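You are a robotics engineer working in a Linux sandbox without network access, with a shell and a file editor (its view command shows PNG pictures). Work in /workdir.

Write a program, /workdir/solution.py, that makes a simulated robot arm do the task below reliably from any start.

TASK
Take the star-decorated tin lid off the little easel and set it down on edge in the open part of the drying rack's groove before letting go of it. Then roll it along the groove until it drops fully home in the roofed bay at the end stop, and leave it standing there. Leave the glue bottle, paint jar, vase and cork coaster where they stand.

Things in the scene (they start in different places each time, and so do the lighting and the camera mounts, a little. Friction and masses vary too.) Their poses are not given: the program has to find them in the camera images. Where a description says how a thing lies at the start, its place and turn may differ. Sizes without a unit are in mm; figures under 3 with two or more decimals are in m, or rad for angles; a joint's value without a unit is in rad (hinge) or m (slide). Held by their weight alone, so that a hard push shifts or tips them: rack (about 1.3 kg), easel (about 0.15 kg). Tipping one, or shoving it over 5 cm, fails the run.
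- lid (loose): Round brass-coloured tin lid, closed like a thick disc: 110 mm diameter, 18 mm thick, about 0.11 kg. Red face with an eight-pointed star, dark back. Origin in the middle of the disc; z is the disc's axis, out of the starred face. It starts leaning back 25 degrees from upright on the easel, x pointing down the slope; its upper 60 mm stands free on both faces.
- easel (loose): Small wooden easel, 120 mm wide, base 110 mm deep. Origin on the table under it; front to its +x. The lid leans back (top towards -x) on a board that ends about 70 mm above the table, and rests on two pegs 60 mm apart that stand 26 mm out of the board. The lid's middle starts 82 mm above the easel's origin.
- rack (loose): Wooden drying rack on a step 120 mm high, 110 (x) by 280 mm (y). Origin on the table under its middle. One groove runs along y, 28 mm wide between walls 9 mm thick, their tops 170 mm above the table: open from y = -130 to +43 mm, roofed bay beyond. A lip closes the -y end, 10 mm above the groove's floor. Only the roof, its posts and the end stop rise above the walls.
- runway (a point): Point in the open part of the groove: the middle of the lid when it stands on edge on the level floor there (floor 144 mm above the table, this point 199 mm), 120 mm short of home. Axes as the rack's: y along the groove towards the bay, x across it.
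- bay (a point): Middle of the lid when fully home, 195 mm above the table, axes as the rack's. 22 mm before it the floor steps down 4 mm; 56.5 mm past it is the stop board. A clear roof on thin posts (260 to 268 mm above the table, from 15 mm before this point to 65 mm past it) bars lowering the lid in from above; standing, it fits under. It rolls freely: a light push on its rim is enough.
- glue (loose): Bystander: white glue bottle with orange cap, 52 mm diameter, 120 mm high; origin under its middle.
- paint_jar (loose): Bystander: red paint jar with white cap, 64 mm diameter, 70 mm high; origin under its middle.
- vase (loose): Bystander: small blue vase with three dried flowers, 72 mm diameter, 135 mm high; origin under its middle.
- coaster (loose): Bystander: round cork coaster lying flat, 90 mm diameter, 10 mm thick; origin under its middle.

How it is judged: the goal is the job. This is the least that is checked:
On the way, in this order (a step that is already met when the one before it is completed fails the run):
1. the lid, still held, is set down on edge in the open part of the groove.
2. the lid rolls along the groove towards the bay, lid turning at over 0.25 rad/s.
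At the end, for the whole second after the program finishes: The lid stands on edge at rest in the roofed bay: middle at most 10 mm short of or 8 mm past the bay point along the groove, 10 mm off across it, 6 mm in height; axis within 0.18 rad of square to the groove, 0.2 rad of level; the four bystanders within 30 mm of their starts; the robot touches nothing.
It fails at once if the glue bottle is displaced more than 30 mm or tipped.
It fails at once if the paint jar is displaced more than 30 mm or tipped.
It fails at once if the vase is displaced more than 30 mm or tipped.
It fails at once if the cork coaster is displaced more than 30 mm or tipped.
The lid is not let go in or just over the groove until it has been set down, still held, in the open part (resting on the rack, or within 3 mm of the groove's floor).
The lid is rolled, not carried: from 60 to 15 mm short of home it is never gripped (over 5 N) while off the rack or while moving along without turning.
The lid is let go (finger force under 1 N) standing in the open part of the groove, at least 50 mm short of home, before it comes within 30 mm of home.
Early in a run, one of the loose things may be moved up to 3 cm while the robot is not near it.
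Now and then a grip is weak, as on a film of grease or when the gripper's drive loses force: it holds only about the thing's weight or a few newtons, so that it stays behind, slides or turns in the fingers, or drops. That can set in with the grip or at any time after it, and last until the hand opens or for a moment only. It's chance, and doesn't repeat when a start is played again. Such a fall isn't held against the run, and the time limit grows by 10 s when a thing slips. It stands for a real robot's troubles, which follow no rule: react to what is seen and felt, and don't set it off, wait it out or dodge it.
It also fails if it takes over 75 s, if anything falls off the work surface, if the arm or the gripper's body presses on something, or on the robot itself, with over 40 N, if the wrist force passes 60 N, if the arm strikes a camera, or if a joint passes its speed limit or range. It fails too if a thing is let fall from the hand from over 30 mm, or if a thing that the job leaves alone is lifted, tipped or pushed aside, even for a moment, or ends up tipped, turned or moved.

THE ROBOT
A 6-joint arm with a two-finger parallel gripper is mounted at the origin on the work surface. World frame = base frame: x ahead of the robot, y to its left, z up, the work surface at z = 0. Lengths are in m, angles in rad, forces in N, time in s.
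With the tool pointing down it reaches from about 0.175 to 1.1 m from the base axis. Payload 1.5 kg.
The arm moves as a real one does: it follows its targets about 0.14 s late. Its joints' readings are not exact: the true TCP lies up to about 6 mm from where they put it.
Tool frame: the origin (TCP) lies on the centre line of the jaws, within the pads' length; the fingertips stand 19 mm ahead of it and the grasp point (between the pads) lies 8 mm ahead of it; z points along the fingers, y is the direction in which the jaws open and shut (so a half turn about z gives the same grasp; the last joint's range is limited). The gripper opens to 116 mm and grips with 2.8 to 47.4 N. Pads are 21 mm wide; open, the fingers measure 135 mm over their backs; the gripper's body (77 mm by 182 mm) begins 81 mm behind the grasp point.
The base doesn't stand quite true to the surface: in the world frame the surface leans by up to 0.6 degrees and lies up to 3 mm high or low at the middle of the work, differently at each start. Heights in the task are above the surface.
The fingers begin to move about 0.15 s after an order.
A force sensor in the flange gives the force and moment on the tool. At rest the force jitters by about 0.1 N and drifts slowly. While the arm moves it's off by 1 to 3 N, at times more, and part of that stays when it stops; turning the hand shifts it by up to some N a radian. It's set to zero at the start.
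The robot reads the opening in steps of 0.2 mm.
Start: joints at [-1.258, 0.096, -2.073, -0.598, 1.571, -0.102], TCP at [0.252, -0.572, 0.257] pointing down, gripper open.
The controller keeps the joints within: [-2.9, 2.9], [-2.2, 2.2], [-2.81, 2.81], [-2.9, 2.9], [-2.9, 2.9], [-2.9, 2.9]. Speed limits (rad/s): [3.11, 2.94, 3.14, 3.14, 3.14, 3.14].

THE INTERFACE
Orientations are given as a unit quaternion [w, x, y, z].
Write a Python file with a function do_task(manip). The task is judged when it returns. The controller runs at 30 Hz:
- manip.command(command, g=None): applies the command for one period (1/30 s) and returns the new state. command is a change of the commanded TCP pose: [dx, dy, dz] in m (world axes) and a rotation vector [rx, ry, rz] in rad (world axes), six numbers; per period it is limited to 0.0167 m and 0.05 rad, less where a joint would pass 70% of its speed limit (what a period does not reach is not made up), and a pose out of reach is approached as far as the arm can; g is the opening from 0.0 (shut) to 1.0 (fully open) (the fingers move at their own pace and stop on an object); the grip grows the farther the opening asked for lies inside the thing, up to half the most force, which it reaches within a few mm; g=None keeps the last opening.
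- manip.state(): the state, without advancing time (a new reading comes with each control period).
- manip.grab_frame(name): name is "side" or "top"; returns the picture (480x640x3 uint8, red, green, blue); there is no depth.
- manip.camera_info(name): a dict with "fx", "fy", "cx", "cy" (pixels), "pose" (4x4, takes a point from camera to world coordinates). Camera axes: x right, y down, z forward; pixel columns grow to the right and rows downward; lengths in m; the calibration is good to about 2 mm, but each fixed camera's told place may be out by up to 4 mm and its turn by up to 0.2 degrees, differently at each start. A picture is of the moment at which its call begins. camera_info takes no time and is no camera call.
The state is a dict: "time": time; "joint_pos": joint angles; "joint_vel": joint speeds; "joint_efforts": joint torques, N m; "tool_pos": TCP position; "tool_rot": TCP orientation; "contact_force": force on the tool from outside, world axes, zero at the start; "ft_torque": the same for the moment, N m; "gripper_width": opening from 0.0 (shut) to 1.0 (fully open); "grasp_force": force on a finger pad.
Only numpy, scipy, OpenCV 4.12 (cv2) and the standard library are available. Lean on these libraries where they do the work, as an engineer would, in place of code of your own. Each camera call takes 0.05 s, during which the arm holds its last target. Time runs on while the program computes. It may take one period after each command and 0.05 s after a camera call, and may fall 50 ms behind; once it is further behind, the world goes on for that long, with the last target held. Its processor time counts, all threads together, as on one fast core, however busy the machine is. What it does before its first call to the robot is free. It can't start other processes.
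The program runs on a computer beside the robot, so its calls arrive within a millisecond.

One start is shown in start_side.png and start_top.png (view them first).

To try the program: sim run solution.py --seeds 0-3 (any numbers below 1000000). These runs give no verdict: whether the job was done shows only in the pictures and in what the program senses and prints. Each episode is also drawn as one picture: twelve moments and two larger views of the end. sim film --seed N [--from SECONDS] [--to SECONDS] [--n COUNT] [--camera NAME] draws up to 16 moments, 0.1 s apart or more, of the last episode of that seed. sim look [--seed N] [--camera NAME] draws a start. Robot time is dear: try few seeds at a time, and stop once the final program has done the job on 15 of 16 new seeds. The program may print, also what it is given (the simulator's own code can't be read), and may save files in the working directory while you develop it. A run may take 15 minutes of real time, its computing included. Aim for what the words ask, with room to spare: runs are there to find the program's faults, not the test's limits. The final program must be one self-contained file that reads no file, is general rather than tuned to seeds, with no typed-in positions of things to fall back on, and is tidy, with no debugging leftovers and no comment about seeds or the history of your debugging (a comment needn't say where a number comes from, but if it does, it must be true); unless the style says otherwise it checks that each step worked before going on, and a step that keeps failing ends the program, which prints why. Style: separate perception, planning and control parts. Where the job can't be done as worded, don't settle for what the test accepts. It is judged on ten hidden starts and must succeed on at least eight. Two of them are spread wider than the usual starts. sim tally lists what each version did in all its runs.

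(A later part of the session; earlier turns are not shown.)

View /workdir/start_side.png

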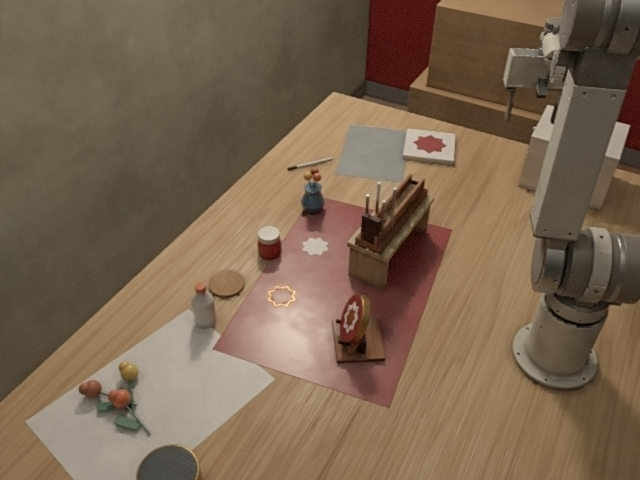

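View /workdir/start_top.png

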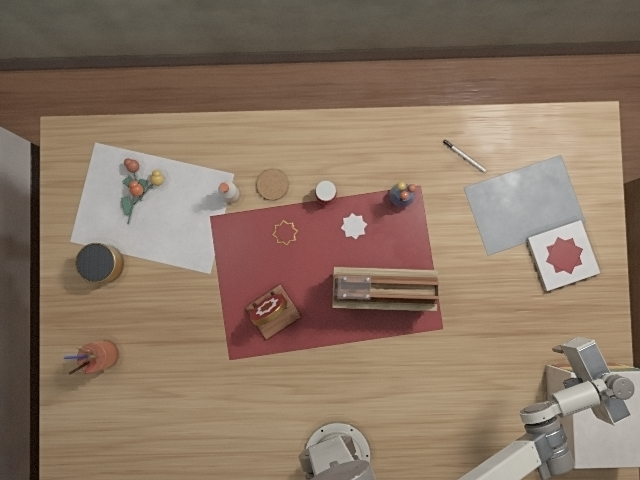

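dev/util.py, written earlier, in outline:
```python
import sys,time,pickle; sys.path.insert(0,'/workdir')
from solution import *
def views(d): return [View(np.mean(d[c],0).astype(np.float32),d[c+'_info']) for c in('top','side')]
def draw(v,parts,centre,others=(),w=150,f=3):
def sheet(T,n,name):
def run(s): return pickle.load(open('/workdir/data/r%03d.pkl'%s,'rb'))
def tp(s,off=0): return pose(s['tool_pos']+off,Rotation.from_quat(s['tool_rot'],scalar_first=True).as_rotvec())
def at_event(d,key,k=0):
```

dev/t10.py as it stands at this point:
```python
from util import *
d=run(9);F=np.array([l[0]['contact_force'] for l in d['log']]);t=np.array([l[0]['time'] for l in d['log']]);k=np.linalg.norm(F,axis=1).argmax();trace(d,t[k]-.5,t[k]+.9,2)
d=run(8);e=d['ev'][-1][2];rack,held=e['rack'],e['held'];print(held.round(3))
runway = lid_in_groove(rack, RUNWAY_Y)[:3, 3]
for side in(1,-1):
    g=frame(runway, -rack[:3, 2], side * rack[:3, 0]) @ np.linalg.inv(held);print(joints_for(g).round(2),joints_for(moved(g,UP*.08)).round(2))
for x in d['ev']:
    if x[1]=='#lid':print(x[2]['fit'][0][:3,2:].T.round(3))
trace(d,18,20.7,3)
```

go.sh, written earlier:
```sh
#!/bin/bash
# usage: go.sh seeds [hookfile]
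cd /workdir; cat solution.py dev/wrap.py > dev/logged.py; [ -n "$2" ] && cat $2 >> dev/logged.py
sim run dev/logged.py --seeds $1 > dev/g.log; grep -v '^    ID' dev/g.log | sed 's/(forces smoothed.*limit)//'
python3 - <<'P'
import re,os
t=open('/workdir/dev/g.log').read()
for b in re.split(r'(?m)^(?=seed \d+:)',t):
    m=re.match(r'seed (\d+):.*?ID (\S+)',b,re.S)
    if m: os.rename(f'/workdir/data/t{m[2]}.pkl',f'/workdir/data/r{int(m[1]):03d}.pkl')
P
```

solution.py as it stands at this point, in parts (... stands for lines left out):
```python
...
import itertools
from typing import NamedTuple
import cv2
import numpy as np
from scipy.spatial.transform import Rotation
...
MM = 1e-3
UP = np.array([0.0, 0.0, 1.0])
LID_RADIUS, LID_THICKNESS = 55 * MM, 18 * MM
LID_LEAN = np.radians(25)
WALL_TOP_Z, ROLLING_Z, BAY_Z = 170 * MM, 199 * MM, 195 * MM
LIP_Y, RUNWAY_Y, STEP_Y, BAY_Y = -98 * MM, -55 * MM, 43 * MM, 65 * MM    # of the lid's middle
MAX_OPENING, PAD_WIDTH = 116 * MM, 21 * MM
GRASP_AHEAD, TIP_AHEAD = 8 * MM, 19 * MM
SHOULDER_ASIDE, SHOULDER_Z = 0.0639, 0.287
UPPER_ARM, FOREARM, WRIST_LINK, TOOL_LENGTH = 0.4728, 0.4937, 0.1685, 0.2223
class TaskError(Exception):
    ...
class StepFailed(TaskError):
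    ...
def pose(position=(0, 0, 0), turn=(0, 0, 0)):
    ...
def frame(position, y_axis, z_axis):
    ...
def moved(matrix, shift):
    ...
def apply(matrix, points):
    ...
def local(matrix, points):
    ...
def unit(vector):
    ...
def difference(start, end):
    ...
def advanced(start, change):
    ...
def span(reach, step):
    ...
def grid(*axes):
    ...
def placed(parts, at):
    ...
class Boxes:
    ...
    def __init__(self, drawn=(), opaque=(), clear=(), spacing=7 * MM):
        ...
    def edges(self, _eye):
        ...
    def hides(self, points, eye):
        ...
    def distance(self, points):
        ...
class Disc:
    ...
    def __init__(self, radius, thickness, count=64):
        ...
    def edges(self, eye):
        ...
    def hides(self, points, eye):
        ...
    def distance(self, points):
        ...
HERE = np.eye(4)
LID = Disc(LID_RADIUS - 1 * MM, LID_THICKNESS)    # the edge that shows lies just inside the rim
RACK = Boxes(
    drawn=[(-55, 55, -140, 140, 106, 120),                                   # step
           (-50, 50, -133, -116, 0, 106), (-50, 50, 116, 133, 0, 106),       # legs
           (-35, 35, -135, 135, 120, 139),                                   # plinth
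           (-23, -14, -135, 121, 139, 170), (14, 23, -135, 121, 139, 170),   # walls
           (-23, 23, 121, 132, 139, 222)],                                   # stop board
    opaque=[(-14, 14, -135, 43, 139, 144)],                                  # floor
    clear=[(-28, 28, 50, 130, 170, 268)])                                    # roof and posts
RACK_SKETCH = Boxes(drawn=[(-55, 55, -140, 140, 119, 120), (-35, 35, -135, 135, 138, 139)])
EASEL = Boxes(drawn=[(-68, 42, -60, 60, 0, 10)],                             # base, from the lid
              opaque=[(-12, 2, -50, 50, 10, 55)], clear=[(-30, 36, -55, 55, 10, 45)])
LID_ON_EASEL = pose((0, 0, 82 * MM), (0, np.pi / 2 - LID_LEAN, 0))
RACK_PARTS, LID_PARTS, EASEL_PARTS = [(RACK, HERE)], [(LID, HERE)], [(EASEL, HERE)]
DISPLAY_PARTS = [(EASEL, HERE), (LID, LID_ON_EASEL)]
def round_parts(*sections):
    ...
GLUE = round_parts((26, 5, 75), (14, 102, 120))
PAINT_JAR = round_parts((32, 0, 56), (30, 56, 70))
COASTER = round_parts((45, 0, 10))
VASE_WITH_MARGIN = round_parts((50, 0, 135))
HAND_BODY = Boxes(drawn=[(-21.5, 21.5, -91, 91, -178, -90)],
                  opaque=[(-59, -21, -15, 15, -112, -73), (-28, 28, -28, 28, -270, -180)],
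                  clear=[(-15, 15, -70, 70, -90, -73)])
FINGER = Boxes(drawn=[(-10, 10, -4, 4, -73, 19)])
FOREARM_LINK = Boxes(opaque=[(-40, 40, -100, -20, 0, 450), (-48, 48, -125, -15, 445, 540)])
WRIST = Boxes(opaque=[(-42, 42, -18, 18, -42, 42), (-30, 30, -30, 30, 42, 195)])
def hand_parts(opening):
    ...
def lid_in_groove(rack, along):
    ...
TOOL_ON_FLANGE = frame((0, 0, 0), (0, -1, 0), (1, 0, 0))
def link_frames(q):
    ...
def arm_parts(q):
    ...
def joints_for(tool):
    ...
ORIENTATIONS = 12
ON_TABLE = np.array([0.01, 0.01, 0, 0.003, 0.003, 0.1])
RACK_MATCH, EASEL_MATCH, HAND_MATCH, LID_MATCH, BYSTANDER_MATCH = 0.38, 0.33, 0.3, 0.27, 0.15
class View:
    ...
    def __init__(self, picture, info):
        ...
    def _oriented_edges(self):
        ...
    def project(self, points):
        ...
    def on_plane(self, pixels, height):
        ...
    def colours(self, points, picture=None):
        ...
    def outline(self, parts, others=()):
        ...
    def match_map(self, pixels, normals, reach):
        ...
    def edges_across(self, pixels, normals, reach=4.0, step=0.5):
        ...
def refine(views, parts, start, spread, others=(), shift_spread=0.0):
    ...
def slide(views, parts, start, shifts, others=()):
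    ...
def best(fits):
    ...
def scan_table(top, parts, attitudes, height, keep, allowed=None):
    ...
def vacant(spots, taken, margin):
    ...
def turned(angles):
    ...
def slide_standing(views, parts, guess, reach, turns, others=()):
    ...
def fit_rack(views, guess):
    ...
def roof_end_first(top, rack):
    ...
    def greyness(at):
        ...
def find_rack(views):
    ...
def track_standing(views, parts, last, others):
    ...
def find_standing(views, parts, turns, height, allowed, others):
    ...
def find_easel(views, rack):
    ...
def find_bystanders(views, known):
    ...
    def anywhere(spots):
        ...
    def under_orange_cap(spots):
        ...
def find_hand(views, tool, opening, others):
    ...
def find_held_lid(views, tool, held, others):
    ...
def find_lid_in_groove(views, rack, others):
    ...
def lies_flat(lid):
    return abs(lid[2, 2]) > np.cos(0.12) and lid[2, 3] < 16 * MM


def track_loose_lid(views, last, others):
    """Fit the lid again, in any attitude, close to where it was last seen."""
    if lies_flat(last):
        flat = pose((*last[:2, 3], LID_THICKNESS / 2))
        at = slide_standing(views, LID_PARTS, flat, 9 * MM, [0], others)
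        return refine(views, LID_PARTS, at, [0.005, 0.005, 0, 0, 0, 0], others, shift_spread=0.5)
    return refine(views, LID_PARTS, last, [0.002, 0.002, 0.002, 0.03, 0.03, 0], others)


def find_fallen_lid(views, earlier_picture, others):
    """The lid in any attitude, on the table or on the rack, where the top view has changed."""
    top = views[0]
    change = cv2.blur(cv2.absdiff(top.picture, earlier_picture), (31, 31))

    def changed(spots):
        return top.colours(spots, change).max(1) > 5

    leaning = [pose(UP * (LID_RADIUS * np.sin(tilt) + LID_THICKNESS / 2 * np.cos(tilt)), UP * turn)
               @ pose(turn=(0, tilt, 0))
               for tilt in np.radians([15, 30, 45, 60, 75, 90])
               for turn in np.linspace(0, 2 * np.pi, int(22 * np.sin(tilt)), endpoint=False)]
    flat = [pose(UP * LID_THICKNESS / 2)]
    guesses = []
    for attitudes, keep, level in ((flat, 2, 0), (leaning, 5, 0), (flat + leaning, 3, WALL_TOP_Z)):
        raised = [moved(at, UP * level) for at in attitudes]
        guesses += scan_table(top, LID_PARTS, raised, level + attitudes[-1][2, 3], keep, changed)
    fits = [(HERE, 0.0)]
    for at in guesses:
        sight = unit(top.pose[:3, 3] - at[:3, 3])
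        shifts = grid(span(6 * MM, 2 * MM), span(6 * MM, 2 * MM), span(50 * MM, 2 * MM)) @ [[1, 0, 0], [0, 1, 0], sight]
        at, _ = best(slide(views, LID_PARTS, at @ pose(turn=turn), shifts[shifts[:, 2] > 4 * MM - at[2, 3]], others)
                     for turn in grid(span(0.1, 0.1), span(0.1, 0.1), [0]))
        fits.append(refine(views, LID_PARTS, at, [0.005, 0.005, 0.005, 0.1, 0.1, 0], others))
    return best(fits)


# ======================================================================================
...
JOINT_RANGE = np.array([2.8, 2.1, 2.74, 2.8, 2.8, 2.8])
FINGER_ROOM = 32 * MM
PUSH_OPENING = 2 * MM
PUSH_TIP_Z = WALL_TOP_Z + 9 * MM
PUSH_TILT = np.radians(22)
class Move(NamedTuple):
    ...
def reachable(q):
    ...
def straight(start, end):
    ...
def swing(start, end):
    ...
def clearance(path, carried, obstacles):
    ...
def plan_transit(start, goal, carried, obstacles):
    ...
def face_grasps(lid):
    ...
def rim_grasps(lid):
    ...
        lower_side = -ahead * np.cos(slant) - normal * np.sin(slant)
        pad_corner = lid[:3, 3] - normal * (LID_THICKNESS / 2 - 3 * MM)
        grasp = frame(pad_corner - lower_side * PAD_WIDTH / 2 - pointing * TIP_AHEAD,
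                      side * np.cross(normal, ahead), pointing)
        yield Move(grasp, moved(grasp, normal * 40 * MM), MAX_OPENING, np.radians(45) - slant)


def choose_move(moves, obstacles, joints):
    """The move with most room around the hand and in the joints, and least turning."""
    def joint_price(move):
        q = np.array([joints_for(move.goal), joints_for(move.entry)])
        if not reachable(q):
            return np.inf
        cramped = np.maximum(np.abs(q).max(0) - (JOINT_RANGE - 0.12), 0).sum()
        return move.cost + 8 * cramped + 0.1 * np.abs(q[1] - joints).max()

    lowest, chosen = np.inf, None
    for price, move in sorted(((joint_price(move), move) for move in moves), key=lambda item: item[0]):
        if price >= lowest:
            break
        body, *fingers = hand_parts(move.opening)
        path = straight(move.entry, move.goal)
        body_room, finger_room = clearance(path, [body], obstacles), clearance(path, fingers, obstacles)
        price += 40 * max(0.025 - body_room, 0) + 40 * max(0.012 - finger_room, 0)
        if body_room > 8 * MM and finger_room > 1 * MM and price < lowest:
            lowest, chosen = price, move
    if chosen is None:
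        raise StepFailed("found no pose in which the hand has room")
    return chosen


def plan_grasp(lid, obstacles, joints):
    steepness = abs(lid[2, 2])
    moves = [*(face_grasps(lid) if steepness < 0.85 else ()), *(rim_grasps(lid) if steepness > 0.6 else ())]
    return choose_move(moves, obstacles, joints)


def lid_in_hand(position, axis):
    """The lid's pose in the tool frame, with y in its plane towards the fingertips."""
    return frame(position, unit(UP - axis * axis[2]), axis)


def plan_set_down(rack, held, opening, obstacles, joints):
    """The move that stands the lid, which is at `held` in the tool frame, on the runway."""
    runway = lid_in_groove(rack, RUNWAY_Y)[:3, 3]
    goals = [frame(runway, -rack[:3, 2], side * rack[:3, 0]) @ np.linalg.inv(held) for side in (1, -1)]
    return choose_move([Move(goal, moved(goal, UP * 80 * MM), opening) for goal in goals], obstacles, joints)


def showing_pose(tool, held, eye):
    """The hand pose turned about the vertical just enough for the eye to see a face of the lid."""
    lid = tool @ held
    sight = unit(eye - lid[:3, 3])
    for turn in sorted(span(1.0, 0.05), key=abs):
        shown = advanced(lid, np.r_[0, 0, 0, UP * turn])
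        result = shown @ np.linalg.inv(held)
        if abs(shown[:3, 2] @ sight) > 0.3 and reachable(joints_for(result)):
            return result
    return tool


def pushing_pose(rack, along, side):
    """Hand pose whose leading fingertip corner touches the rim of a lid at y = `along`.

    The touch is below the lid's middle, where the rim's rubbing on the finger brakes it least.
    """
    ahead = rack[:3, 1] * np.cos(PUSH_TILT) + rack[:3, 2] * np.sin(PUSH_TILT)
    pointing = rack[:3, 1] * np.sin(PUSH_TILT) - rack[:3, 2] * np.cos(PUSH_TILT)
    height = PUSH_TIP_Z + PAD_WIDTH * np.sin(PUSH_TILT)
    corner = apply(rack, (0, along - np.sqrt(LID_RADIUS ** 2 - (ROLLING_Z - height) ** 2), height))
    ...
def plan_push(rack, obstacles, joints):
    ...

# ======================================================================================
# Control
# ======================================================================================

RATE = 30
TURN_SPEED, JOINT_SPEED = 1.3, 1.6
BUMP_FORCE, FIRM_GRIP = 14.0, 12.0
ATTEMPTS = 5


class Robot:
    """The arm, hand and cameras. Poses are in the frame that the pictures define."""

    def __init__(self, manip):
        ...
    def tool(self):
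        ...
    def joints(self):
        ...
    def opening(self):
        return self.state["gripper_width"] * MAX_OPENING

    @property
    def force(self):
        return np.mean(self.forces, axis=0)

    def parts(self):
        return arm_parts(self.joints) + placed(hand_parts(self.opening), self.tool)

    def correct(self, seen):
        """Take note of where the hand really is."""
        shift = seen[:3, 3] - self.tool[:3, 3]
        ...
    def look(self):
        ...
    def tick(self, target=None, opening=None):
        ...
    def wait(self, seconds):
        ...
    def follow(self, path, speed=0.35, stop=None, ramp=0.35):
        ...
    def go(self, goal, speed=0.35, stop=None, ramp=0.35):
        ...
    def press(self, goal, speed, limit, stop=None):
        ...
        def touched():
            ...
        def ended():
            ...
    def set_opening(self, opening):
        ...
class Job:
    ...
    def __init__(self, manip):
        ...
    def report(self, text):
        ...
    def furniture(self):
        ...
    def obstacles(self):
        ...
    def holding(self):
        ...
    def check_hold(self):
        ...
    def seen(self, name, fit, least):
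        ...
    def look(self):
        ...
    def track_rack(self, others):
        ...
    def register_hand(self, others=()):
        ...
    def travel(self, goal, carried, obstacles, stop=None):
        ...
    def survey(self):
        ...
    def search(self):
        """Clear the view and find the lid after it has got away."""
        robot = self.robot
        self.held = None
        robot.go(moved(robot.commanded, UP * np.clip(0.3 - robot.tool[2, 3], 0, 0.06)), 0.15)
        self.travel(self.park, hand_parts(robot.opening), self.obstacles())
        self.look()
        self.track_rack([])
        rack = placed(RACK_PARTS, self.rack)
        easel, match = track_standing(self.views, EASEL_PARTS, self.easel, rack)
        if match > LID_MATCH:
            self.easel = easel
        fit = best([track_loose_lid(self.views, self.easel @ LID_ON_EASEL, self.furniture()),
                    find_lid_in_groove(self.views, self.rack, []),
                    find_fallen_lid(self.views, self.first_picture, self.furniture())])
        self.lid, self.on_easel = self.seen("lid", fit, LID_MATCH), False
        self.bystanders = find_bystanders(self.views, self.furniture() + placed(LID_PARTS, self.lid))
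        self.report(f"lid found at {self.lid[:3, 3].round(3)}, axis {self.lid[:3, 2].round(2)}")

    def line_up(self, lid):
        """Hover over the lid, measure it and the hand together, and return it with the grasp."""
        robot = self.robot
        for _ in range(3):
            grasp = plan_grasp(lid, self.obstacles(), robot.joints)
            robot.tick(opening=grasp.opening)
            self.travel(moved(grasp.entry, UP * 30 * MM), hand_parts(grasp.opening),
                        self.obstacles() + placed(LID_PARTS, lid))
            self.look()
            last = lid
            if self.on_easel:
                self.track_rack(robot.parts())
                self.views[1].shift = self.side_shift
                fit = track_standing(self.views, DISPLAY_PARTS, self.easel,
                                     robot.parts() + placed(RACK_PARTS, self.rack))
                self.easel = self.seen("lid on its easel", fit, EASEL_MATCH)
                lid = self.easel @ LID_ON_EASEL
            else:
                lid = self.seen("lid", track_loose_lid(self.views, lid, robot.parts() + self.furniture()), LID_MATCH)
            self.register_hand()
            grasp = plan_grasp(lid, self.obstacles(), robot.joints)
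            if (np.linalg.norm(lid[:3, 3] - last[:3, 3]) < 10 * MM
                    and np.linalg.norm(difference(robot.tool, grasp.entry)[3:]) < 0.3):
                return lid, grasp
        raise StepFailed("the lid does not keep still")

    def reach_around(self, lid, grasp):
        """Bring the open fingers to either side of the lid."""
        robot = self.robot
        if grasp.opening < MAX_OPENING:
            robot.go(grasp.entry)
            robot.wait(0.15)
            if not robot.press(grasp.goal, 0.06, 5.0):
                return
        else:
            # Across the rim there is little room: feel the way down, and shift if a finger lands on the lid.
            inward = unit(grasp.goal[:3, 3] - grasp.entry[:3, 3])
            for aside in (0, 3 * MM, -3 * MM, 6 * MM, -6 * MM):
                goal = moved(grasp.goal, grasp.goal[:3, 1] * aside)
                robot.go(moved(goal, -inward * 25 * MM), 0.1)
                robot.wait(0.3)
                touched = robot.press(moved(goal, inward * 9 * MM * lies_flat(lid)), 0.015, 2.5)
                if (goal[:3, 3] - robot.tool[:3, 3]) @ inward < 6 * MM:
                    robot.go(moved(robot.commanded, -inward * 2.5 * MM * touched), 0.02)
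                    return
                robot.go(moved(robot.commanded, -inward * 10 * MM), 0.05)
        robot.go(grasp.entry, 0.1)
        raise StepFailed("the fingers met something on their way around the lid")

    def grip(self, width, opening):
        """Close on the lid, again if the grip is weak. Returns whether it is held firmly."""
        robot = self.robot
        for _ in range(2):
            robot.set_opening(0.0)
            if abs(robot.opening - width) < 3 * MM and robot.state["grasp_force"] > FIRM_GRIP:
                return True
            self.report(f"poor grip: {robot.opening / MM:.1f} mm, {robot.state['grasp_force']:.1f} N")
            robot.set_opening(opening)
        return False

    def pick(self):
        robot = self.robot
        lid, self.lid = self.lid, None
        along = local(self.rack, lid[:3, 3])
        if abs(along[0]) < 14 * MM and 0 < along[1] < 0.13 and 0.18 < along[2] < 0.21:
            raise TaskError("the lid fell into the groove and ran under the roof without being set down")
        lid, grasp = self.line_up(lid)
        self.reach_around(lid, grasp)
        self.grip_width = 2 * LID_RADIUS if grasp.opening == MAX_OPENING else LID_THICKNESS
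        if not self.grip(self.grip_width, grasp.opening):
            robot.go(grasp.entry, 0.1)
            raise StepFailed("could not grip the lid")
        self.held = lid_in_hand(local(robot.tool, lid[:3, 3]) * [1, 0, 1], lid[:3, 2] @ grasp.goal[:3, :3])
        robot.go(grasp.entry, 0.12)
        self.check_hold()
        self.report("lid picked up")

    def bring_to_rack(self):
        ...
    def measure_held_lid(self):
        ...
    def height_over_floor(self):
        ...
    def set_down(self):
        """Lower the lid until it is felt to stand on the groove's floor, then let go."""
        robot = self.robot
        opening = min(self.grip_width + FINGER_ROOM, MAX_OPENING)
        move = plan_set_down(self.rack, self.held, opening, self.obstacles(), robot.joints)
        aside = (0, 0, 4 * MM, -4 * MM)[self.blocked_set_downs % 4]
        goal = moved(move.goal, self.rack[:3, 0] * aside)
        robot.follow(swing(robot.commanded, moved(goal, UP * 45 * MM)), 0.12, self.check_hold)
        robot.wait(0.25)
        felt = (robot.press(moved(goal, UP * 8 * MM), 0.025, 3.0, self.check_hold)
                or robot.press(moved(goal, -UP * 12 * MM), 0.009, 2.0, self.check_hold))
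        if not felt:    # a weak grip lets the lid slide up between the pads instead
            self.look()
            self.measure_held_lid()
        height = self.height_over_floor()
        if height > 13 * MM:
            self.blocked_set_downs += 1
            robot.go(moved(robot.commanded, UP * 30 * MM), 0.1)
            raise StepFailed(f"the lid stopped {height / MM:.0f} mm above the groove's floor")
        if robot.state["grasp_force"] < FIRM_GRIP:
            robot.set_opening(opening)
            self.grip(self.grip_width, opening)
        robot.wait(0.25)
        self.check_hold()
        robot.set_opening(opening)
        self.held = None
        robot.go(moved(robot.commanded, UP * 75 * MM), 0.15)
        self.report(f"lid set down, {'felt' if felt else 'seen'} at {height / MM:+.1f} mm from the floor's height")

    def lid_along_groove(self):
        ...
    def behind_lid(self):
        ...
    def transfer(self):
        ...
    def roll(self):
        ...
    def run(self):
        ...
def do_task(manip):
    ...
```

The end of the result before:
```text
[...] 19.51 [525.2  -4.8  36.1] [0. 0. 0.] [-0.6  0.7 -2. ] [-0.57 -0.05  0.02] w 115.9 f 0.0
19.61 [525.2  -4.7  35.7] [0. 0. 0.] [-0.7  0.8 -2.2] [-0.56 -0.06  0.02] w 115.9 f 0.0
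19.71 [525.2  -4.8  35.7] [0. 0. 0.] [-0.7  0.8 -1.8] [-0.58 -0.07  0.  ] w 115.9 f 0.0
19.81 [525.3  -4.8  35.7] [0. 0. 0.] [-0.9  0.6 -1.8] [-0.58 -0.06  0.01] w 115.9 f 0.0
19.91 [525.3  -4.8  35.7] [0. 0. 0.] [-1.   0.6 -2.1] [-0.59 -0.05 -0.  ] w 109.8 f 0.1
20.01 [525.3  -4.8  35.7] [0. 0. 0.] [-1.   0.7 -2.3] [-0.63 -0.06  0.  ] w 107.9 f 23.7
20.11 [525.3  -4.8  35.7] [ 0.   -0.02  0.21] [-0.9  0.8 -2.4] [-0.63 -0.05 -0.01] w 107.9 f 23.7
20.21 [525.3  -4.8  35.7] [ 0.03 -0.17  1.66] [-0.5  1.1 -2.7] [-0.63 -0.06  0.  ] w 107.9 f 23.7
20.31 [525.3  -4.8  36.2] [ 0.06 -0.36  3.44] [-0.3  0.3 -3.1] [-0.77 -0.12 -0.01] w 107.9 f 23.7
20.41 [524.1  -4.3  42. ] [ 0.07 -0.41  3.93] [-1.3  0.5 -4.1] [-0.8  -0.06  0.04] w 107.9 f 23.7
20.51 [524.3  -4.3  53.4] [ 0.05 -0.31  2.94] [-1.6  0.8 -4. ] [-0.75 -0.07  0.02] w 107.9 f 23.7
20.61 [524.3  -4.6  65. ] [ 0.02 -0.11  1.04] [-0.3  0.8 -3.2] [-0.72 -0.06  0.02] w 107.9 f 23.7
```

```bash
cd /workdir; cat > dev/t10.py <<'E'
from util import *
d=run(12);trace(d,15.9,22.5,4)
d=run(8);V,e,tool,rob=at_event(d,'#lid',0);L=e['fit'][0];fu=placed(RACK_PARTS,e['rack'])+placed(EASEL_PARTS,e['easel'])
F,m=track_loose_lid(V,pose((*L[:2,3],.009)),fu);print(e['fit'][1],m,F[:3,3])
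sheet([draw(v,placed(LID_PARTS,x),L[:3,3],fu,w=90,f=5) for x in(L,F) for v in V],4,'t6.png')
E
python3 dev/t10.py
```

View /workdir/pics/t6.png

```text
15.97 [ 401.7 -186.9  253. ] [ 0.    0.   -0.82] [ 1.7 -0.  -1. ] [ 0.03  0.07 -0.03] w 18.0 f 23.5
16.10 [ 401.7 -186.9  249.7] [ 0.    0.   -0.82] [ 1.8 -0.2 -1. ] [ 0.04  0.1  -0.02] w 18.0 f 23.5
16.23 [ 401.7 -186.9  246.4] [ 0.    0.   -0.82] [ 2. -0. -1.] [ 0.03  0.11 -0.03] w 18.0 f 23.5
16.37 [ 402.  -187.   243.4] [ 0.    0.   -0.79] [2.1 0.1 0.6] [ 0.05  0.12 -0.02] w 19.1 f 0.1
16.50 [ 402.  -187.   240.3] [ 0.    0.   -0.13] [1.9 0.2 0.5] [ 0.04  0.13 -0.04] w 19.5 f 0.1
16.63 [ 401.6 -186.8  238.3] [0. 0. 0.] [1.8 0.1 0.3] [ 0.04  0.11 -0.04] w 19.5 f 0.1
16.77 [ 401.7 -186.9  238.2] [ 0.    0.   -0.01] [2.1 0.2 0.4] [ 0.04  0.12 -0.04] w 19.5 f 0.0
16.90 [ 401.8 -186.9  238.2] [ 0.    0.   -0.25] [1.8 0.1 0.4] [ 0.07  0.11 -0.03] w 18.0 f 23.7
17.03 [ 402.  -187.1  238.1] [ 0.   0.  -0.3] [ 1.3 -0.4  1.6] [ 0.05  0.25 -0.02] w 18.0 f 12.6
17.17 [ 402.  -187.1  236.7] [ 0.   0.  -0.3] [ 1.9 -0.1  1.1] [ 0.02  0.02 -0.02] w 18.0 f 9.1
17.30 [ 401.9 -187.   235.4] [ 0.   0.  -0.3] [ 2.3 -0.1  0.9] [ 0.01 -0.08 -0.02] w 18.0 f 9.1
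17.43 [ 401.9 -187.   234.1] [ 0.   0.  -0.3] [ 2.1 -0.5  1.2] [ 0.01 -0.06 -0.03] w 18.0 f 9.1
17.57 [ 401.8 -186.9  232.9] [ 0.   0.  -0.3] [ 2.6 -0.1  1.2] [ 0.01 -0.07 -0.02] w 18.0 f 9.1
17.70 [ 401.8 -186.9  231.6] [ 0.   0.  -0.3] [ 2.5 -0.6  1.5] [ 0.   -0.07 -0.03] w 18.0 f 9.1
17.83 [ 401.7 -186.9  230.4] [ 0.   0.  -0.3] [ 2.  -0.4  1.1] [ 0.   -0.1  -0.04] w 18.0 f 9.1
17.97 [ 401.7 -186.9  229.2] [ 0.   0.  -0.3] [ 2.6 -0.3  1.8] [-0.   -0.08 -0.03] w 18.0 f 9.1
18.10 [ 401.7 -186.9  228. ] [ 0.   0.  -0.3] [ 2.3 -0.1  1.2] [ 0.01 -0.08 -0.03] w 18.0 f 9.1
18.23 [ 401.7 -186.9  226.8] [ 0.   0.  -0.3] [ 2.5 -0.1  1.4] [ 0.   -0.08 -0.03] w 18.0 f 9.1
18.37 [ 401.7 -186.9  225.6] [ 0.   0.  -0.3] [ 2.4 -0.1  1.2] [ 0.   -0.07 -0.03] w 18.0 f 9.1
18.50 [ 401.7 -186.9  224.5] [ 0.   0.  -0.3] [2.4 0.  1. ] [-0.01 -0.09 -0.04] w 18.0 f 9.1
18.63 [ 401.7 -186.9  223.3] [ 0.   0.  -0.3] [ 2.4 -0.3  1.2] [-0.   -0.08 -0.04] w 18.0 f 9.1
18.77 [ 401.7 -186.9  222.1] [ 0.   0.  -0.3] [ 2.5 -0.2  1.4] [ 0.02 -0.06 -0.04] w 18.0 f 9.1
18.90 [ 401.7 -186.9  220.9] [ 0.   0.  -0.3] [ 2.3 -0.3  1.4] [ 0.01 -0.06 -0.04] w 18.0 f 9.1
19.03 [ 401.7 -186.9  219.7] [ 0.    0.   -0.25] [ 2.4 -0.4  1.5] [ 0.   -0.08 -0.03] w 18.0 f 9.1
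19.17 [ 401.7 -186.9  218.6] [ 0.    0.   -0.01] [2.4 0.2 1.1] [ 0.01 -0.06 -0.05] w 18.0 f 9.1
19.30 [ 401.7 -186.8  218.1] [0. 0. 0.] [ 2.4 -0.1  1.7] [ 0.   -0.03 -0.06] w 18.0 f 9.1
19.43 [ 401.7 -186.9  218.1] [0. 0. 0.] [2.1 0.1 1.3] [ 0.01  0.   -0.04] w 18.0 f 9.1
19.57 [ 401.7 -186.8  218.1] [0. 0. 0.] [2.2 0.2 1.4] [ 0.03  0.02 -0.05] w 18.0 f 9.1
19.90 [ 401.7 -186.9  218.1] [0. 0. 0.] [2.1 0.2 1.2] [ 0.03  0.05 -0.05] w 18.0 f 9.1
20.03 [ 401.7 -186.9  218.1] [0. 0. 0.] [2.1 0.5 0.6] [ 0.03  0.1  -0.04] w 18.5 f 0.0
20.17 [ 401.7 -186.9  218.1] [0. 0. 0.] [2.1 0.3 0.8] [ 0.02  0.13 -0.03] w 32.1 f 0.0
20.30 [ 401.7 -186.9  218.1] [0. 0. 0.] [2.  0.1 0.7] [ 0.03  0.11 -0.05] w 47.5 f 0.0
20.43 [ 401.7 -186.9  218.1] [0. 0. 0.] [2.  0.1 0.3] [ 0.03  0.11 -0.05] w 49.9 f 0.0
20.57 [ 401.7 -186.9  218.1] [0. 0. 0.] [2.1 0.2 0.7] [ 0.03  0.11 -0.05] w 49.9 f 0.0
20.70 [ 401.7 -186.9  218.1] [0. 0. 0.] [2.  0.1 0.5] [ 0.03  0.11 -0.05] w 47.2 f 0.0
20.83 [ 401.7 -186.9  218.1] [0. 0. 0.] [2.  0.1 0.6] [ 0.02  0.1  -0.04] w 31.6 f 0.0
20.97 [ 401.7 -186.8  218.1] [0. 0. 0.] [2.2 0.2 0.3] [ 0.03  0.07 -0.04] w 18.0 f 23.7
21.10 [ 401.7 -186.8  218.1] [0. 0. 0.] [1.8 0.3 0.2] [ 0.05  0.07 -0.05] w 18.0 f 23.7
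21.23 [ 401.7 -186.9  218.1] [0. 0. 0.] [2.  0.1 0.1] [ 0.06  0.08 -0.05] w 18.0 f 23.7
21.37 [ 401.7 -186.9  218.1] [0. 0. 0.] [ 2.2  0.2 -0. ] [ 0.06  0.09 -0.04] w 18.0 f 23.7
21.50 [ 401.7 -186.9  218.1] [0. 0. 0.] [ 1.9 -0.1  0.2] [ 0.03  0.11 -0.04] w 18.3 f 0.0
21.63 [ 401.7 -186.9  218.1] [0. 0. 0.] [1.8 0.  0.5] [ 0.02  0.09 -0.04] w 32.1 f 0.0
21.77 [ 401.7 -186.9  218.1] [0. 0. 0.] [2.  0.  0.6] [ 0.04  0.1  -0.04] w 47.5 f 0.0
21.90 [ 401.7 -186.9  218.1] [0. 0. 0.] [2.  0.  0.5] [ 0.02  0.1  -0.04] w 49.9 f 0.0
22.03 [ 401.7 -186.9  218.1] [0.   0.   0.25] [1.7 0.2 0.2] [ 0.03  0.11 -0.04] w 49.9 f 0.0
22.17 [ 401.7 -186.8  218.1] [0.   0.   2.73] [2.2 0.1 0.7] [ 0.04  0.11 -0.04] w 49.9 f 0.0
22.30 [ 398.4 -184.7  219.3] [0.   0.   4.64] [ 1.7  0.2 -1.1] [ 0.05  0.11 -0.03] w 49.9 f 0.0
22.43 [ 398.6 -184.8  235.2] [0.   0.   4.69] [ 1.8 -0.4 -0.1] [ 0.    0.07 -0.02] w 49.9 f 0.0
Traceback (most recent call last):
  File "/workdir/dev/t10.py", line 3, in <module>
    d=run(8);V,e,tool,rob=at_event(d,'#lid',0);L=e['fit'][0];fu=placed(RACK_PARTS,e['rack'])+placed(EASEL_PARTS,e['easel'])
                                                                                             ~~~~~~^^^^^^^^^^^^^^^^^^^^^^^^
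  File "/workdir/solution.py", line 98, in placed
    return [(solid, at @ inner) for solid, inner in parts]
                    ~~~^~~~~~~
ValueError: matmul: Input operand 0 does not have enough dimensions (has 0, gufunc core with signature (n?,k),(k,m?)->(n?,m?) requires 1)
```

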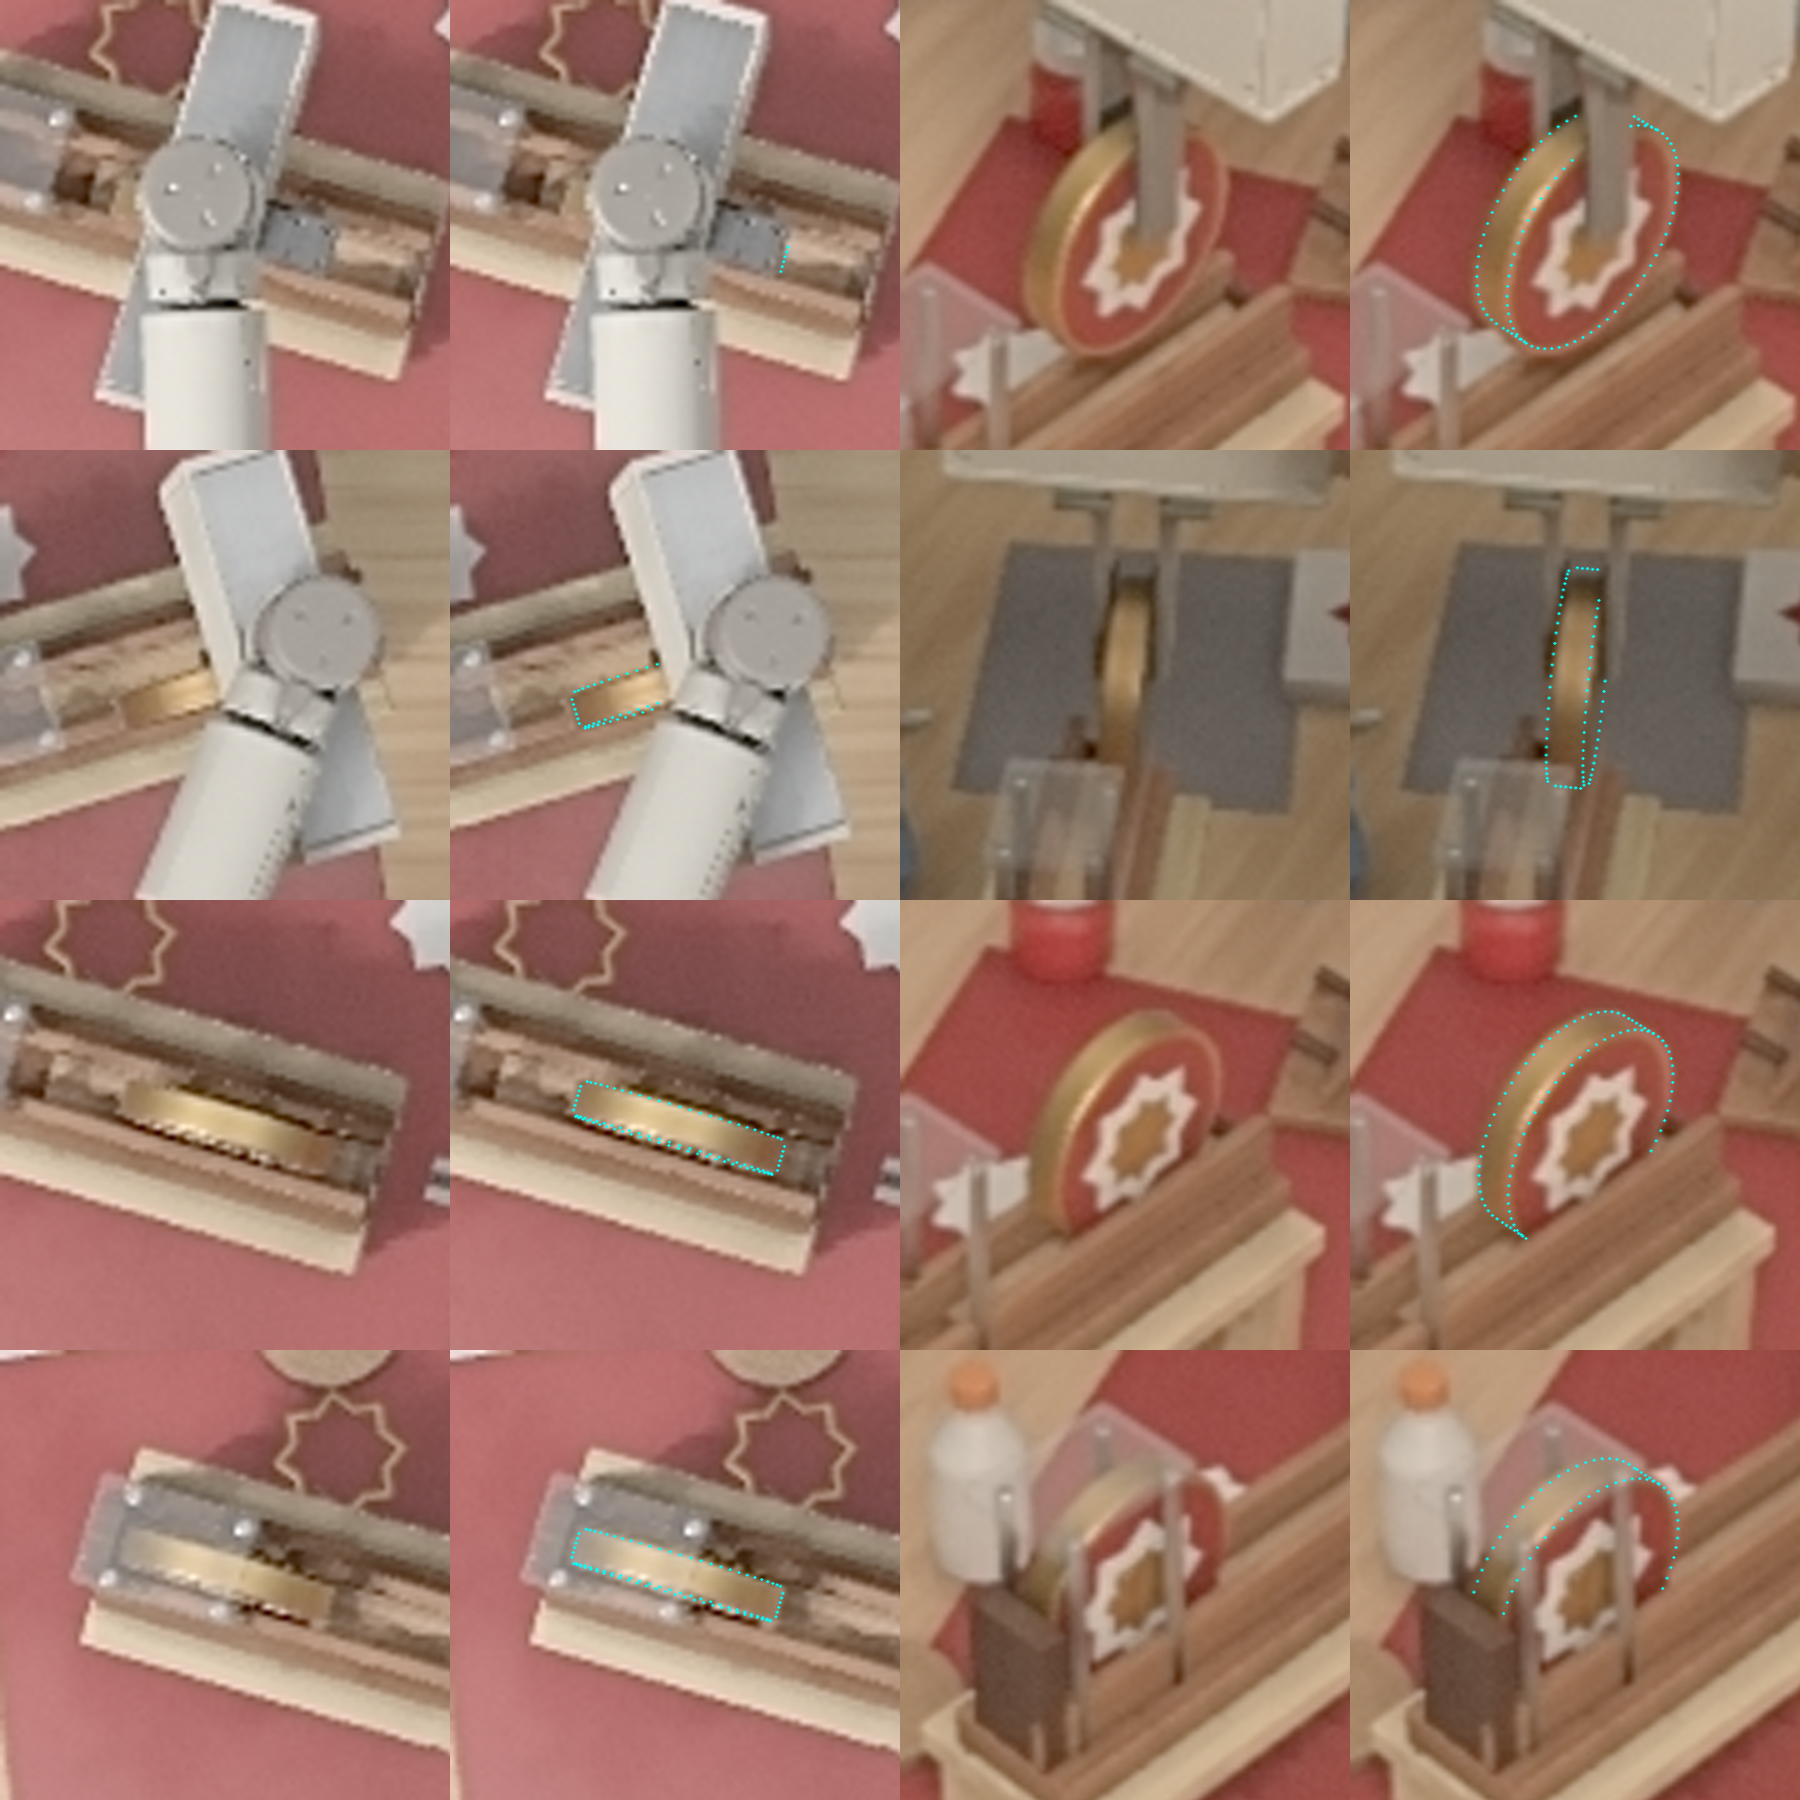

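```bash
cd /workdir; python3 - <<'E'
s=open('solution.py').read()
def rep(a,b,new):
    global s
    i=s.index(a);j=s.index(b,i) if b else len(s);s=s[:i]+new+s[j:]
def sub(a,b):
    global s
    assert s.count(a)==1,a
    s=s.replace(a,b)
rep("def choose_move","    lowest, chosen",'''def joint_price(move, joints=None):
    """A cost for coming near the joints' limits, and for the turning needed to get there."""
    q = np.array([joints_for(move.goal), joints_for(move.entry)])
    if not reachable(q):
        return np.inf
    cramped = np.maximum(np.abs(q).max(0) - (JOINT_RANGE - 0.12), 0).sum()
    return 8 * cramped + (0 if joints is None else 0.1 * np.abs(q[1] - joints).max())


def choose_move(moves, obstacles, joints):
    """The move with most room around the hand and in the joints, and least turning."""
    priced = [(move.cost + joint_price(move, joints), move) for move in moves]
''')
sub("sorted(((joint_price(move), move) for move in moves), key","sorted(priced, key")
rep("def plan_grasp","def showing_pose",'''def lid_in_hand(position, axis):
    """The lid's pose in the tool frame, with y in its plane towards the fingertips."""
    return frame(position, unit(UP - axis * axis[2]), axis)


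def set_downs(rack, held, opening):
    """The two moves that stand the lid, which is at `held` in the tool frame, on the runway."""
    runway = lid_in_groove(rack, RUNWAY_Y)[:3, 3]
    goals = [frame(runway, -rack[:3, 2], side * rack[:3, 0]) @ np.linalg.inv(held) for side in (1, -1)]
    return [Move(goal, moved(goal, UP * 80 * MM), opening) for goal in goals]


def plan_grasp(lid, rack, obstacles, joints):
    """The best grasp from which the lid can also be stood in the groove."""
    def with_set_down_price(grasp):
        held = lid_in_hand(local(grasp.goal, lid[:3, 3]), lid[:3, 2] @ grasp.goal[:3, :3])
        return grasp._replace(cost=grasp.cost + min(map(joint_price, set_downs(rack, held, grasp.opening))))

    flatness = abs(lid[2, 2])
    grasps = [*(face_grasps(lid) if flatness < 0.85 else ()), *(rim_grasps(lid) if flatness > 0.6 else ())]
    return choose_move(map(with_set_down_price, grasps), obstacles, joints)


def plan_set_down(rack, held, opening, obstacles, joints):
    return choose_move(set_downs(rack, held, opening), obstacles, joints)


''')
s=s.replace("plan_grasp(lid, self.obstacles()","plan_grasp(lid, self.rack, self.obstacles()")
sub("return abs(lid[2, 2]) > np.cos(0.12) and lid[2, 3] < 16 * MM","return abs(lid[2, 2]) > np.cos(0.2) and lid[2, 3] < 22 * MM")
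sub('''        return refine(views, LID_PARTS, at, [0.005, 0.005, 0, 0, 0, 0], others, shift_spread=0.5)''','''        return refine(views, LID_PARTS, at, [0.005, 0.005, 0, 0, 0, 0], others, shift_spread=0.3)''')
sub('''                touched = robot.press(moved(goal, inward * 9 * MM * lies_flat(lid)), 0.015, 2.5)
                if (goal[:3, 3] - robot.tool[:3, 3]) @ inward < 6 * MM:
''','''                touched = robot.press(moved(goal, inward * 10 * MM * lies_flat(lid)), 0.008, 2.0)
                if (goal[:3, 3] - robot.tool[:3, 3]) @ inward < 6 * MM:
''')
sub("-inward * 25 * MM","-inward * 22 * MM")
sub('''                    robot.go(moved(robot.commanded, -inward * 2.5 * MM * touched), 0.02)
''','''                    robot.go(moved(robot.commanded, -inward * 2.5 * MM * touched), 0.02)
                    robot.wait(0.2)
''')
sub("UP * 8 * MM), 0.025, 3.0","UP * 8 * MM), 0.02, 3.0")
sub('''        robot.go(grasp.entry, 0.12)
        self.check_hold()
''','''        gripped = robot.commanded
        if not robot.go(grasp.entry, 0.1, robot.grip_is_weak) and self.holding():
            robot.wait(0.2)
            robot.press(moved(gripped, -UP * MM), 0.04, 3.0)
            robot.set_opening(grasp.opening)
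            self.held = None
            robot.go(grasp.entry, 0.1)
            raise StepFailed("the grip weakened, so the lid was put back")
        self.check_hold()
''')
sub('''and robot.state["grasp_force"] > FIRM_GRIP''','''and not robot.grip_is_weak()''')
sub('''if robot.state["grasp_force"] < FIRM_GRIP:''','''if robot.grip_is_weak():''')
sub('''    def parts(self):''','''    def grip_is_weak(self):
        return self.state["grasp_force"] < FIRM_GRIP

    def parts(self):''')
sub("FIRM_GRIP = 14.0, 12.0","FIRM_GRIP = 14.0, 15.0")
sub('''self.seen("lid", fit, LID_MATCH), False
''','''self.seen("lid", fit, LID_MATCH), False
''')
sub('''    return best(fits)


# ====''','''    at, match = best(fits)
    return (track_loose_lid(views, at, others)[0] if lies_flat(at) else at), match


# ====''')
sub("    fits = [(HERE, 0.0)]\n","    fits = [(pose(UP), 0.0)]\n")
open('solution.py','w').write(s)
E
cat > dev/t10.py <<'E'
from util import *
import glob
for f in sorted(glob.glob('data/r*.pkl')):
    d=pickle.load(open(f,'rb'));w=np.array([l[0]['gripper_width']*116 for l in d['log']]);g=np.array([l[2] for l in d['log']]);F=np.array([l[0]['grasp_force'] for l in d['log']])
    k=(g==0)&(np.abs(w-18)<.5);k=k&np.roll(k,2);print(f[-7:-4],F[k].min().round(1),(F[k]<20).sum(),end=' | ')
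E
python3 dev/t10.py
cat > dev/hook_drop.py <<'E'
def _hook(s,g):
    j=s.job; t=j.robot.state['time']
    if not hasattr(s,'mode'): s.mode=None; s.until=None; s.tp=None
    if j.held is not None and s.tp is None: s.tp=t; s.mode=MODE(j); print('mode',s.mode)
    if s.tp is not None and s.until is None:
        kind,when,dur,w=s.mode
        go = t-s.tp>=when if kind=='t' else (j.held is not None and np.linalg.norm(local(j.rack,apply(j.robot.tool,j.held[:3,3]))-[0,RUNWAY_Y,ROLLING_Z])<when)
        if go: s.until=t+dur; print('slack at',round(t,1),j.robot.tool[:3,3].round(3))
    if s.until is not None and s.until>0:
        if t<s.until and s.g==0: return s.mode[3]/116
        s.until=-1; return s.g
    return g
def MODE(j):
    e=j.easel[:2,3]
    return K[min(K,key=lambda k:np.linalg.norm(e-k))]
E
cp dev/hook_drop.py dev/h.py; cat >> dev/h.py <<'E'
K={(0.484,-0.292):('t',2.0,.3,19.5),(0.565,0.266):('t',.45,.25,19.5),(0.638,0.251):('t',1.2,.25,19.5),(0.419,0.243):('d',.07,.25,19.5)}
E
dev/go.sh 8,13,14,16 dev/h.py
```

```text
000 23.6 0 | 001 23.5 0 | 002 23.7 0 | 003 23.7 0 | 004 23.6 0 | 005 23.5 0 | 006 23.7 0 | 007 0.0 1 | 008 0.0 1 | 009 0.2 1 | 010 23.7 0 | 011 9.2 11 | 012 0.3 81 | 015 23.4 0 | 019 14.2 1 | seed 8: stopped at 43.59 s: the program stopped with an error, or used up its computing time (43.59 s, 3.36 s of it while the program computed)
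  peaks : {'wrist_N': 9.32, 'joint_speed': 0.38}
  printed:
    Traceback (most recent call last):
      File "/workdir/dev/logged.py", line 1186, in do_task
        try: _do(w)
             ~~~^^^
      File "/workdir/dev/logged.py", line 1157, in do_task
        job.run()
        ~~~~~~~^^
      File "/workdir/dev/logged.py", line 1146, in run
        step()
        ~~~~^^
      File "/workdir/dev/logged.py", line 1139, in roll
        raise StepFailed(f"the lid is {short / MM:.0f} mm short of home" + "; the push was blocked" * blocked)
                                                                           ~~~~~~~~~~~~~~~~~~~~~~~~~^~~~~~~~~
    TypeError: can't multiply sequence by non-int of type 'numpy.bool'
      1.1 s  rack at [0.412 0.178], lid at [ 0.484 -0.292]
    mode ('t', 2.0, 0.3, 19.5)
      8.7 s  lid picked up
    slack at 9.6 [ 0.444 -0.274  0.336]
     10.2 s  transfer: the lid slipped out of the fingers
     12.5 s  lid found at [ 0.577 -0.027  0.009], axis [0. 0. 1.]
     23.6 s  lid picked up
     34.0 s  lid set down, felt at -1.8 mm from the floor's height
     36.1 s  lid stands 118 mm short of home
    rack 0.52 lid_on_its_easel 0.55 rack 0.52 lid_on_its_easel 0.55 hand 0.55 rack 0.50 lid 0.63 lid 0.54 hand 0.53 rack 0.50 hand 0.61 lid_in_the_hand 0.45 lid_in_the_groove 0.39 hand 0.49 lid_in_the_groove 0.39
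seed 13: ran (59.65 s, 2.92 s of it while the program computed)
  peaks : {'wrist_N': 13.6, 'joint_speed': 0.27}
  printed:
      1.1 s  rack at [ 0.517 -0.27 ], lid at [0.564 0.266]
    mode ('t', 0.45, 0.25, 19.5)
    slack at 9.8 [0.552 0.27  0.123]
     11.7 s  transfer: the grip weakened, so the lid was put back
     16.9 s  lid found at [0.569 0.264 0.081], axis [ 0.76 -0.22  0.61]
     28.5 s  lid picked up
     36.2 s  transfer: the lid stopped 24 mm above the groove's floor
     40.6 s  transfer: the lid stopped 25 mm above the groove's floor
     48.7 s  lid set down, felt at -6.1 mm from the floor's height
     50.8 s  lid stands 116 mm short of home
     58.3 s  lid is home, -0.3 mm from the bay point
    rack 0.60 lid_on_its_easel 0.49 rack 0.57 lid_on_its_easel 0.51 hand 0.56 rack 0.59 lid 0.51 lid 0.53 hand 0.48 rack 0.57 hand 0.46 lid_in_the_hand 0.44 rack 0.57 hand 0.45 lid_in_the_hand 0.40 rack 0.57 hand 0.45 lid_in_the_hand 0.36 lid_in_the_groove 0.49 hand 0.57 lid_in_the_groove 0.49
seed 14: ran (30.66 s, 1.26 s of it while the program computed)
  peaks : {'wrist_N': 4.17, 'joint_speed': 0.28}
  printed:
      1.1 s  rack at [ 0.594 -0.083], lid at [0.638 0.251]
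    mode ('t', 1.2, 0.25, 19.5)
     10.3 s  lid picked up
    slack at 10.5 [0.604 0.228 0.171]
     20.6 s  lid set down, felt at -3.5 mm from the floor's height
     21.8 s  lid stands 116 mm short of home
     29.3 s  lid is home, +1.8 mm from the bay point
    rack 0.56 lid_on_its_easel 0.47 rack 0.61 lid_on_its_easel 0.46 hand 0.55 rack 0.50 hand 0.58 lid_in_the_hand 0.48 lid_in_the_groove 0.50 hand 0.47 lid_in_the_groove 0.42
seed 16: ran (69.33 s, 5.27 s of it while the program computed)
  peaks : {'wrist_N': 12.95, 'joint_speed': 0.34}
  printed:
      1.1 s  rack at [ 0.602 -0.302], lid at [0.426 0.256]
    mode ('d', 0.07, 0.25, 19.5)
     10.1 s  lid picked up
    slack at 14.7 [ 0.596 -0.368  0.306]
     16.6 s  transfer: the lid stopped 44 mm above the groove's floor
     21.4 s  transfer: the lid stopped 13 mm above the groove's floor
     28.2 s  lid set down, felt at +9.4 mm from the floor's height
     29.5 s  transfer: cannot see the lid in the groove (match 0.23)
     31.5 s  lid found at [ 0.907 -0.428  0.009], axis [0. 0. 1.]
     43.8 s  poor grip: 0.5 mm, 0.0 N
     46.3 s  poor grip: 0.5 mm, 0.0 N
     48.4 s  transfer: could not grip the lid
     52.1 s  lid found at [ 0.897 -0.432  0.009], axis [0. 0. 1.]
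     63.4 s  poor grip: 0.5 mm, 0.0 N
     65.9 s  poor grip: 0.5 mm, 0.0 N
     68.0 s  transfer: could not grip the lid
     68.0 s  giving up: transfer failed 5 times
    rack 0.53 lid_on_its_easel 0.36 rack 0.48 lid_on_its_easel 0.38 hand 0.42 rack 0.48 hand 0.47 lid_in_the_hand 0.40 rack 0.49 hand 0.50 lid_in_the_hand 0.38 rack 0.50 hand 0.49 lid_in_the_hand 0.38 lid_in_the_groove 0.23 rack 0.51 lid 0.46 lid 0.34 hand 0.36 lid 0.35 hand 0.35 rack 0.50 lid 0.42 lid 0.34 hand 0.35
seed 8 drawn, picture: /workdir/pics/film_71_8.png
seed 13 drawn, picture: /workdir/pics/film_71_13.png
seed 14 drawn, picture: /workdir/pics/film_71_14.png
seed 16 drawn, picture: /workdir/pics/film_71_16.png
4 run
Traceback (most recent call last):
  File "/workdir/dev/t10.py", line 4, in <module>
    d=pickle.load(open(f,'rb'));w=np.array([l[0]['gripper_width']*116 for l in d['log']]);g=np.array([l[2] for l in d['log']]);F=np.array([l[0]['grasp_force'] for l in d['log']])
                                                                               ~^^^^^^^
KeyError: 'log'
```

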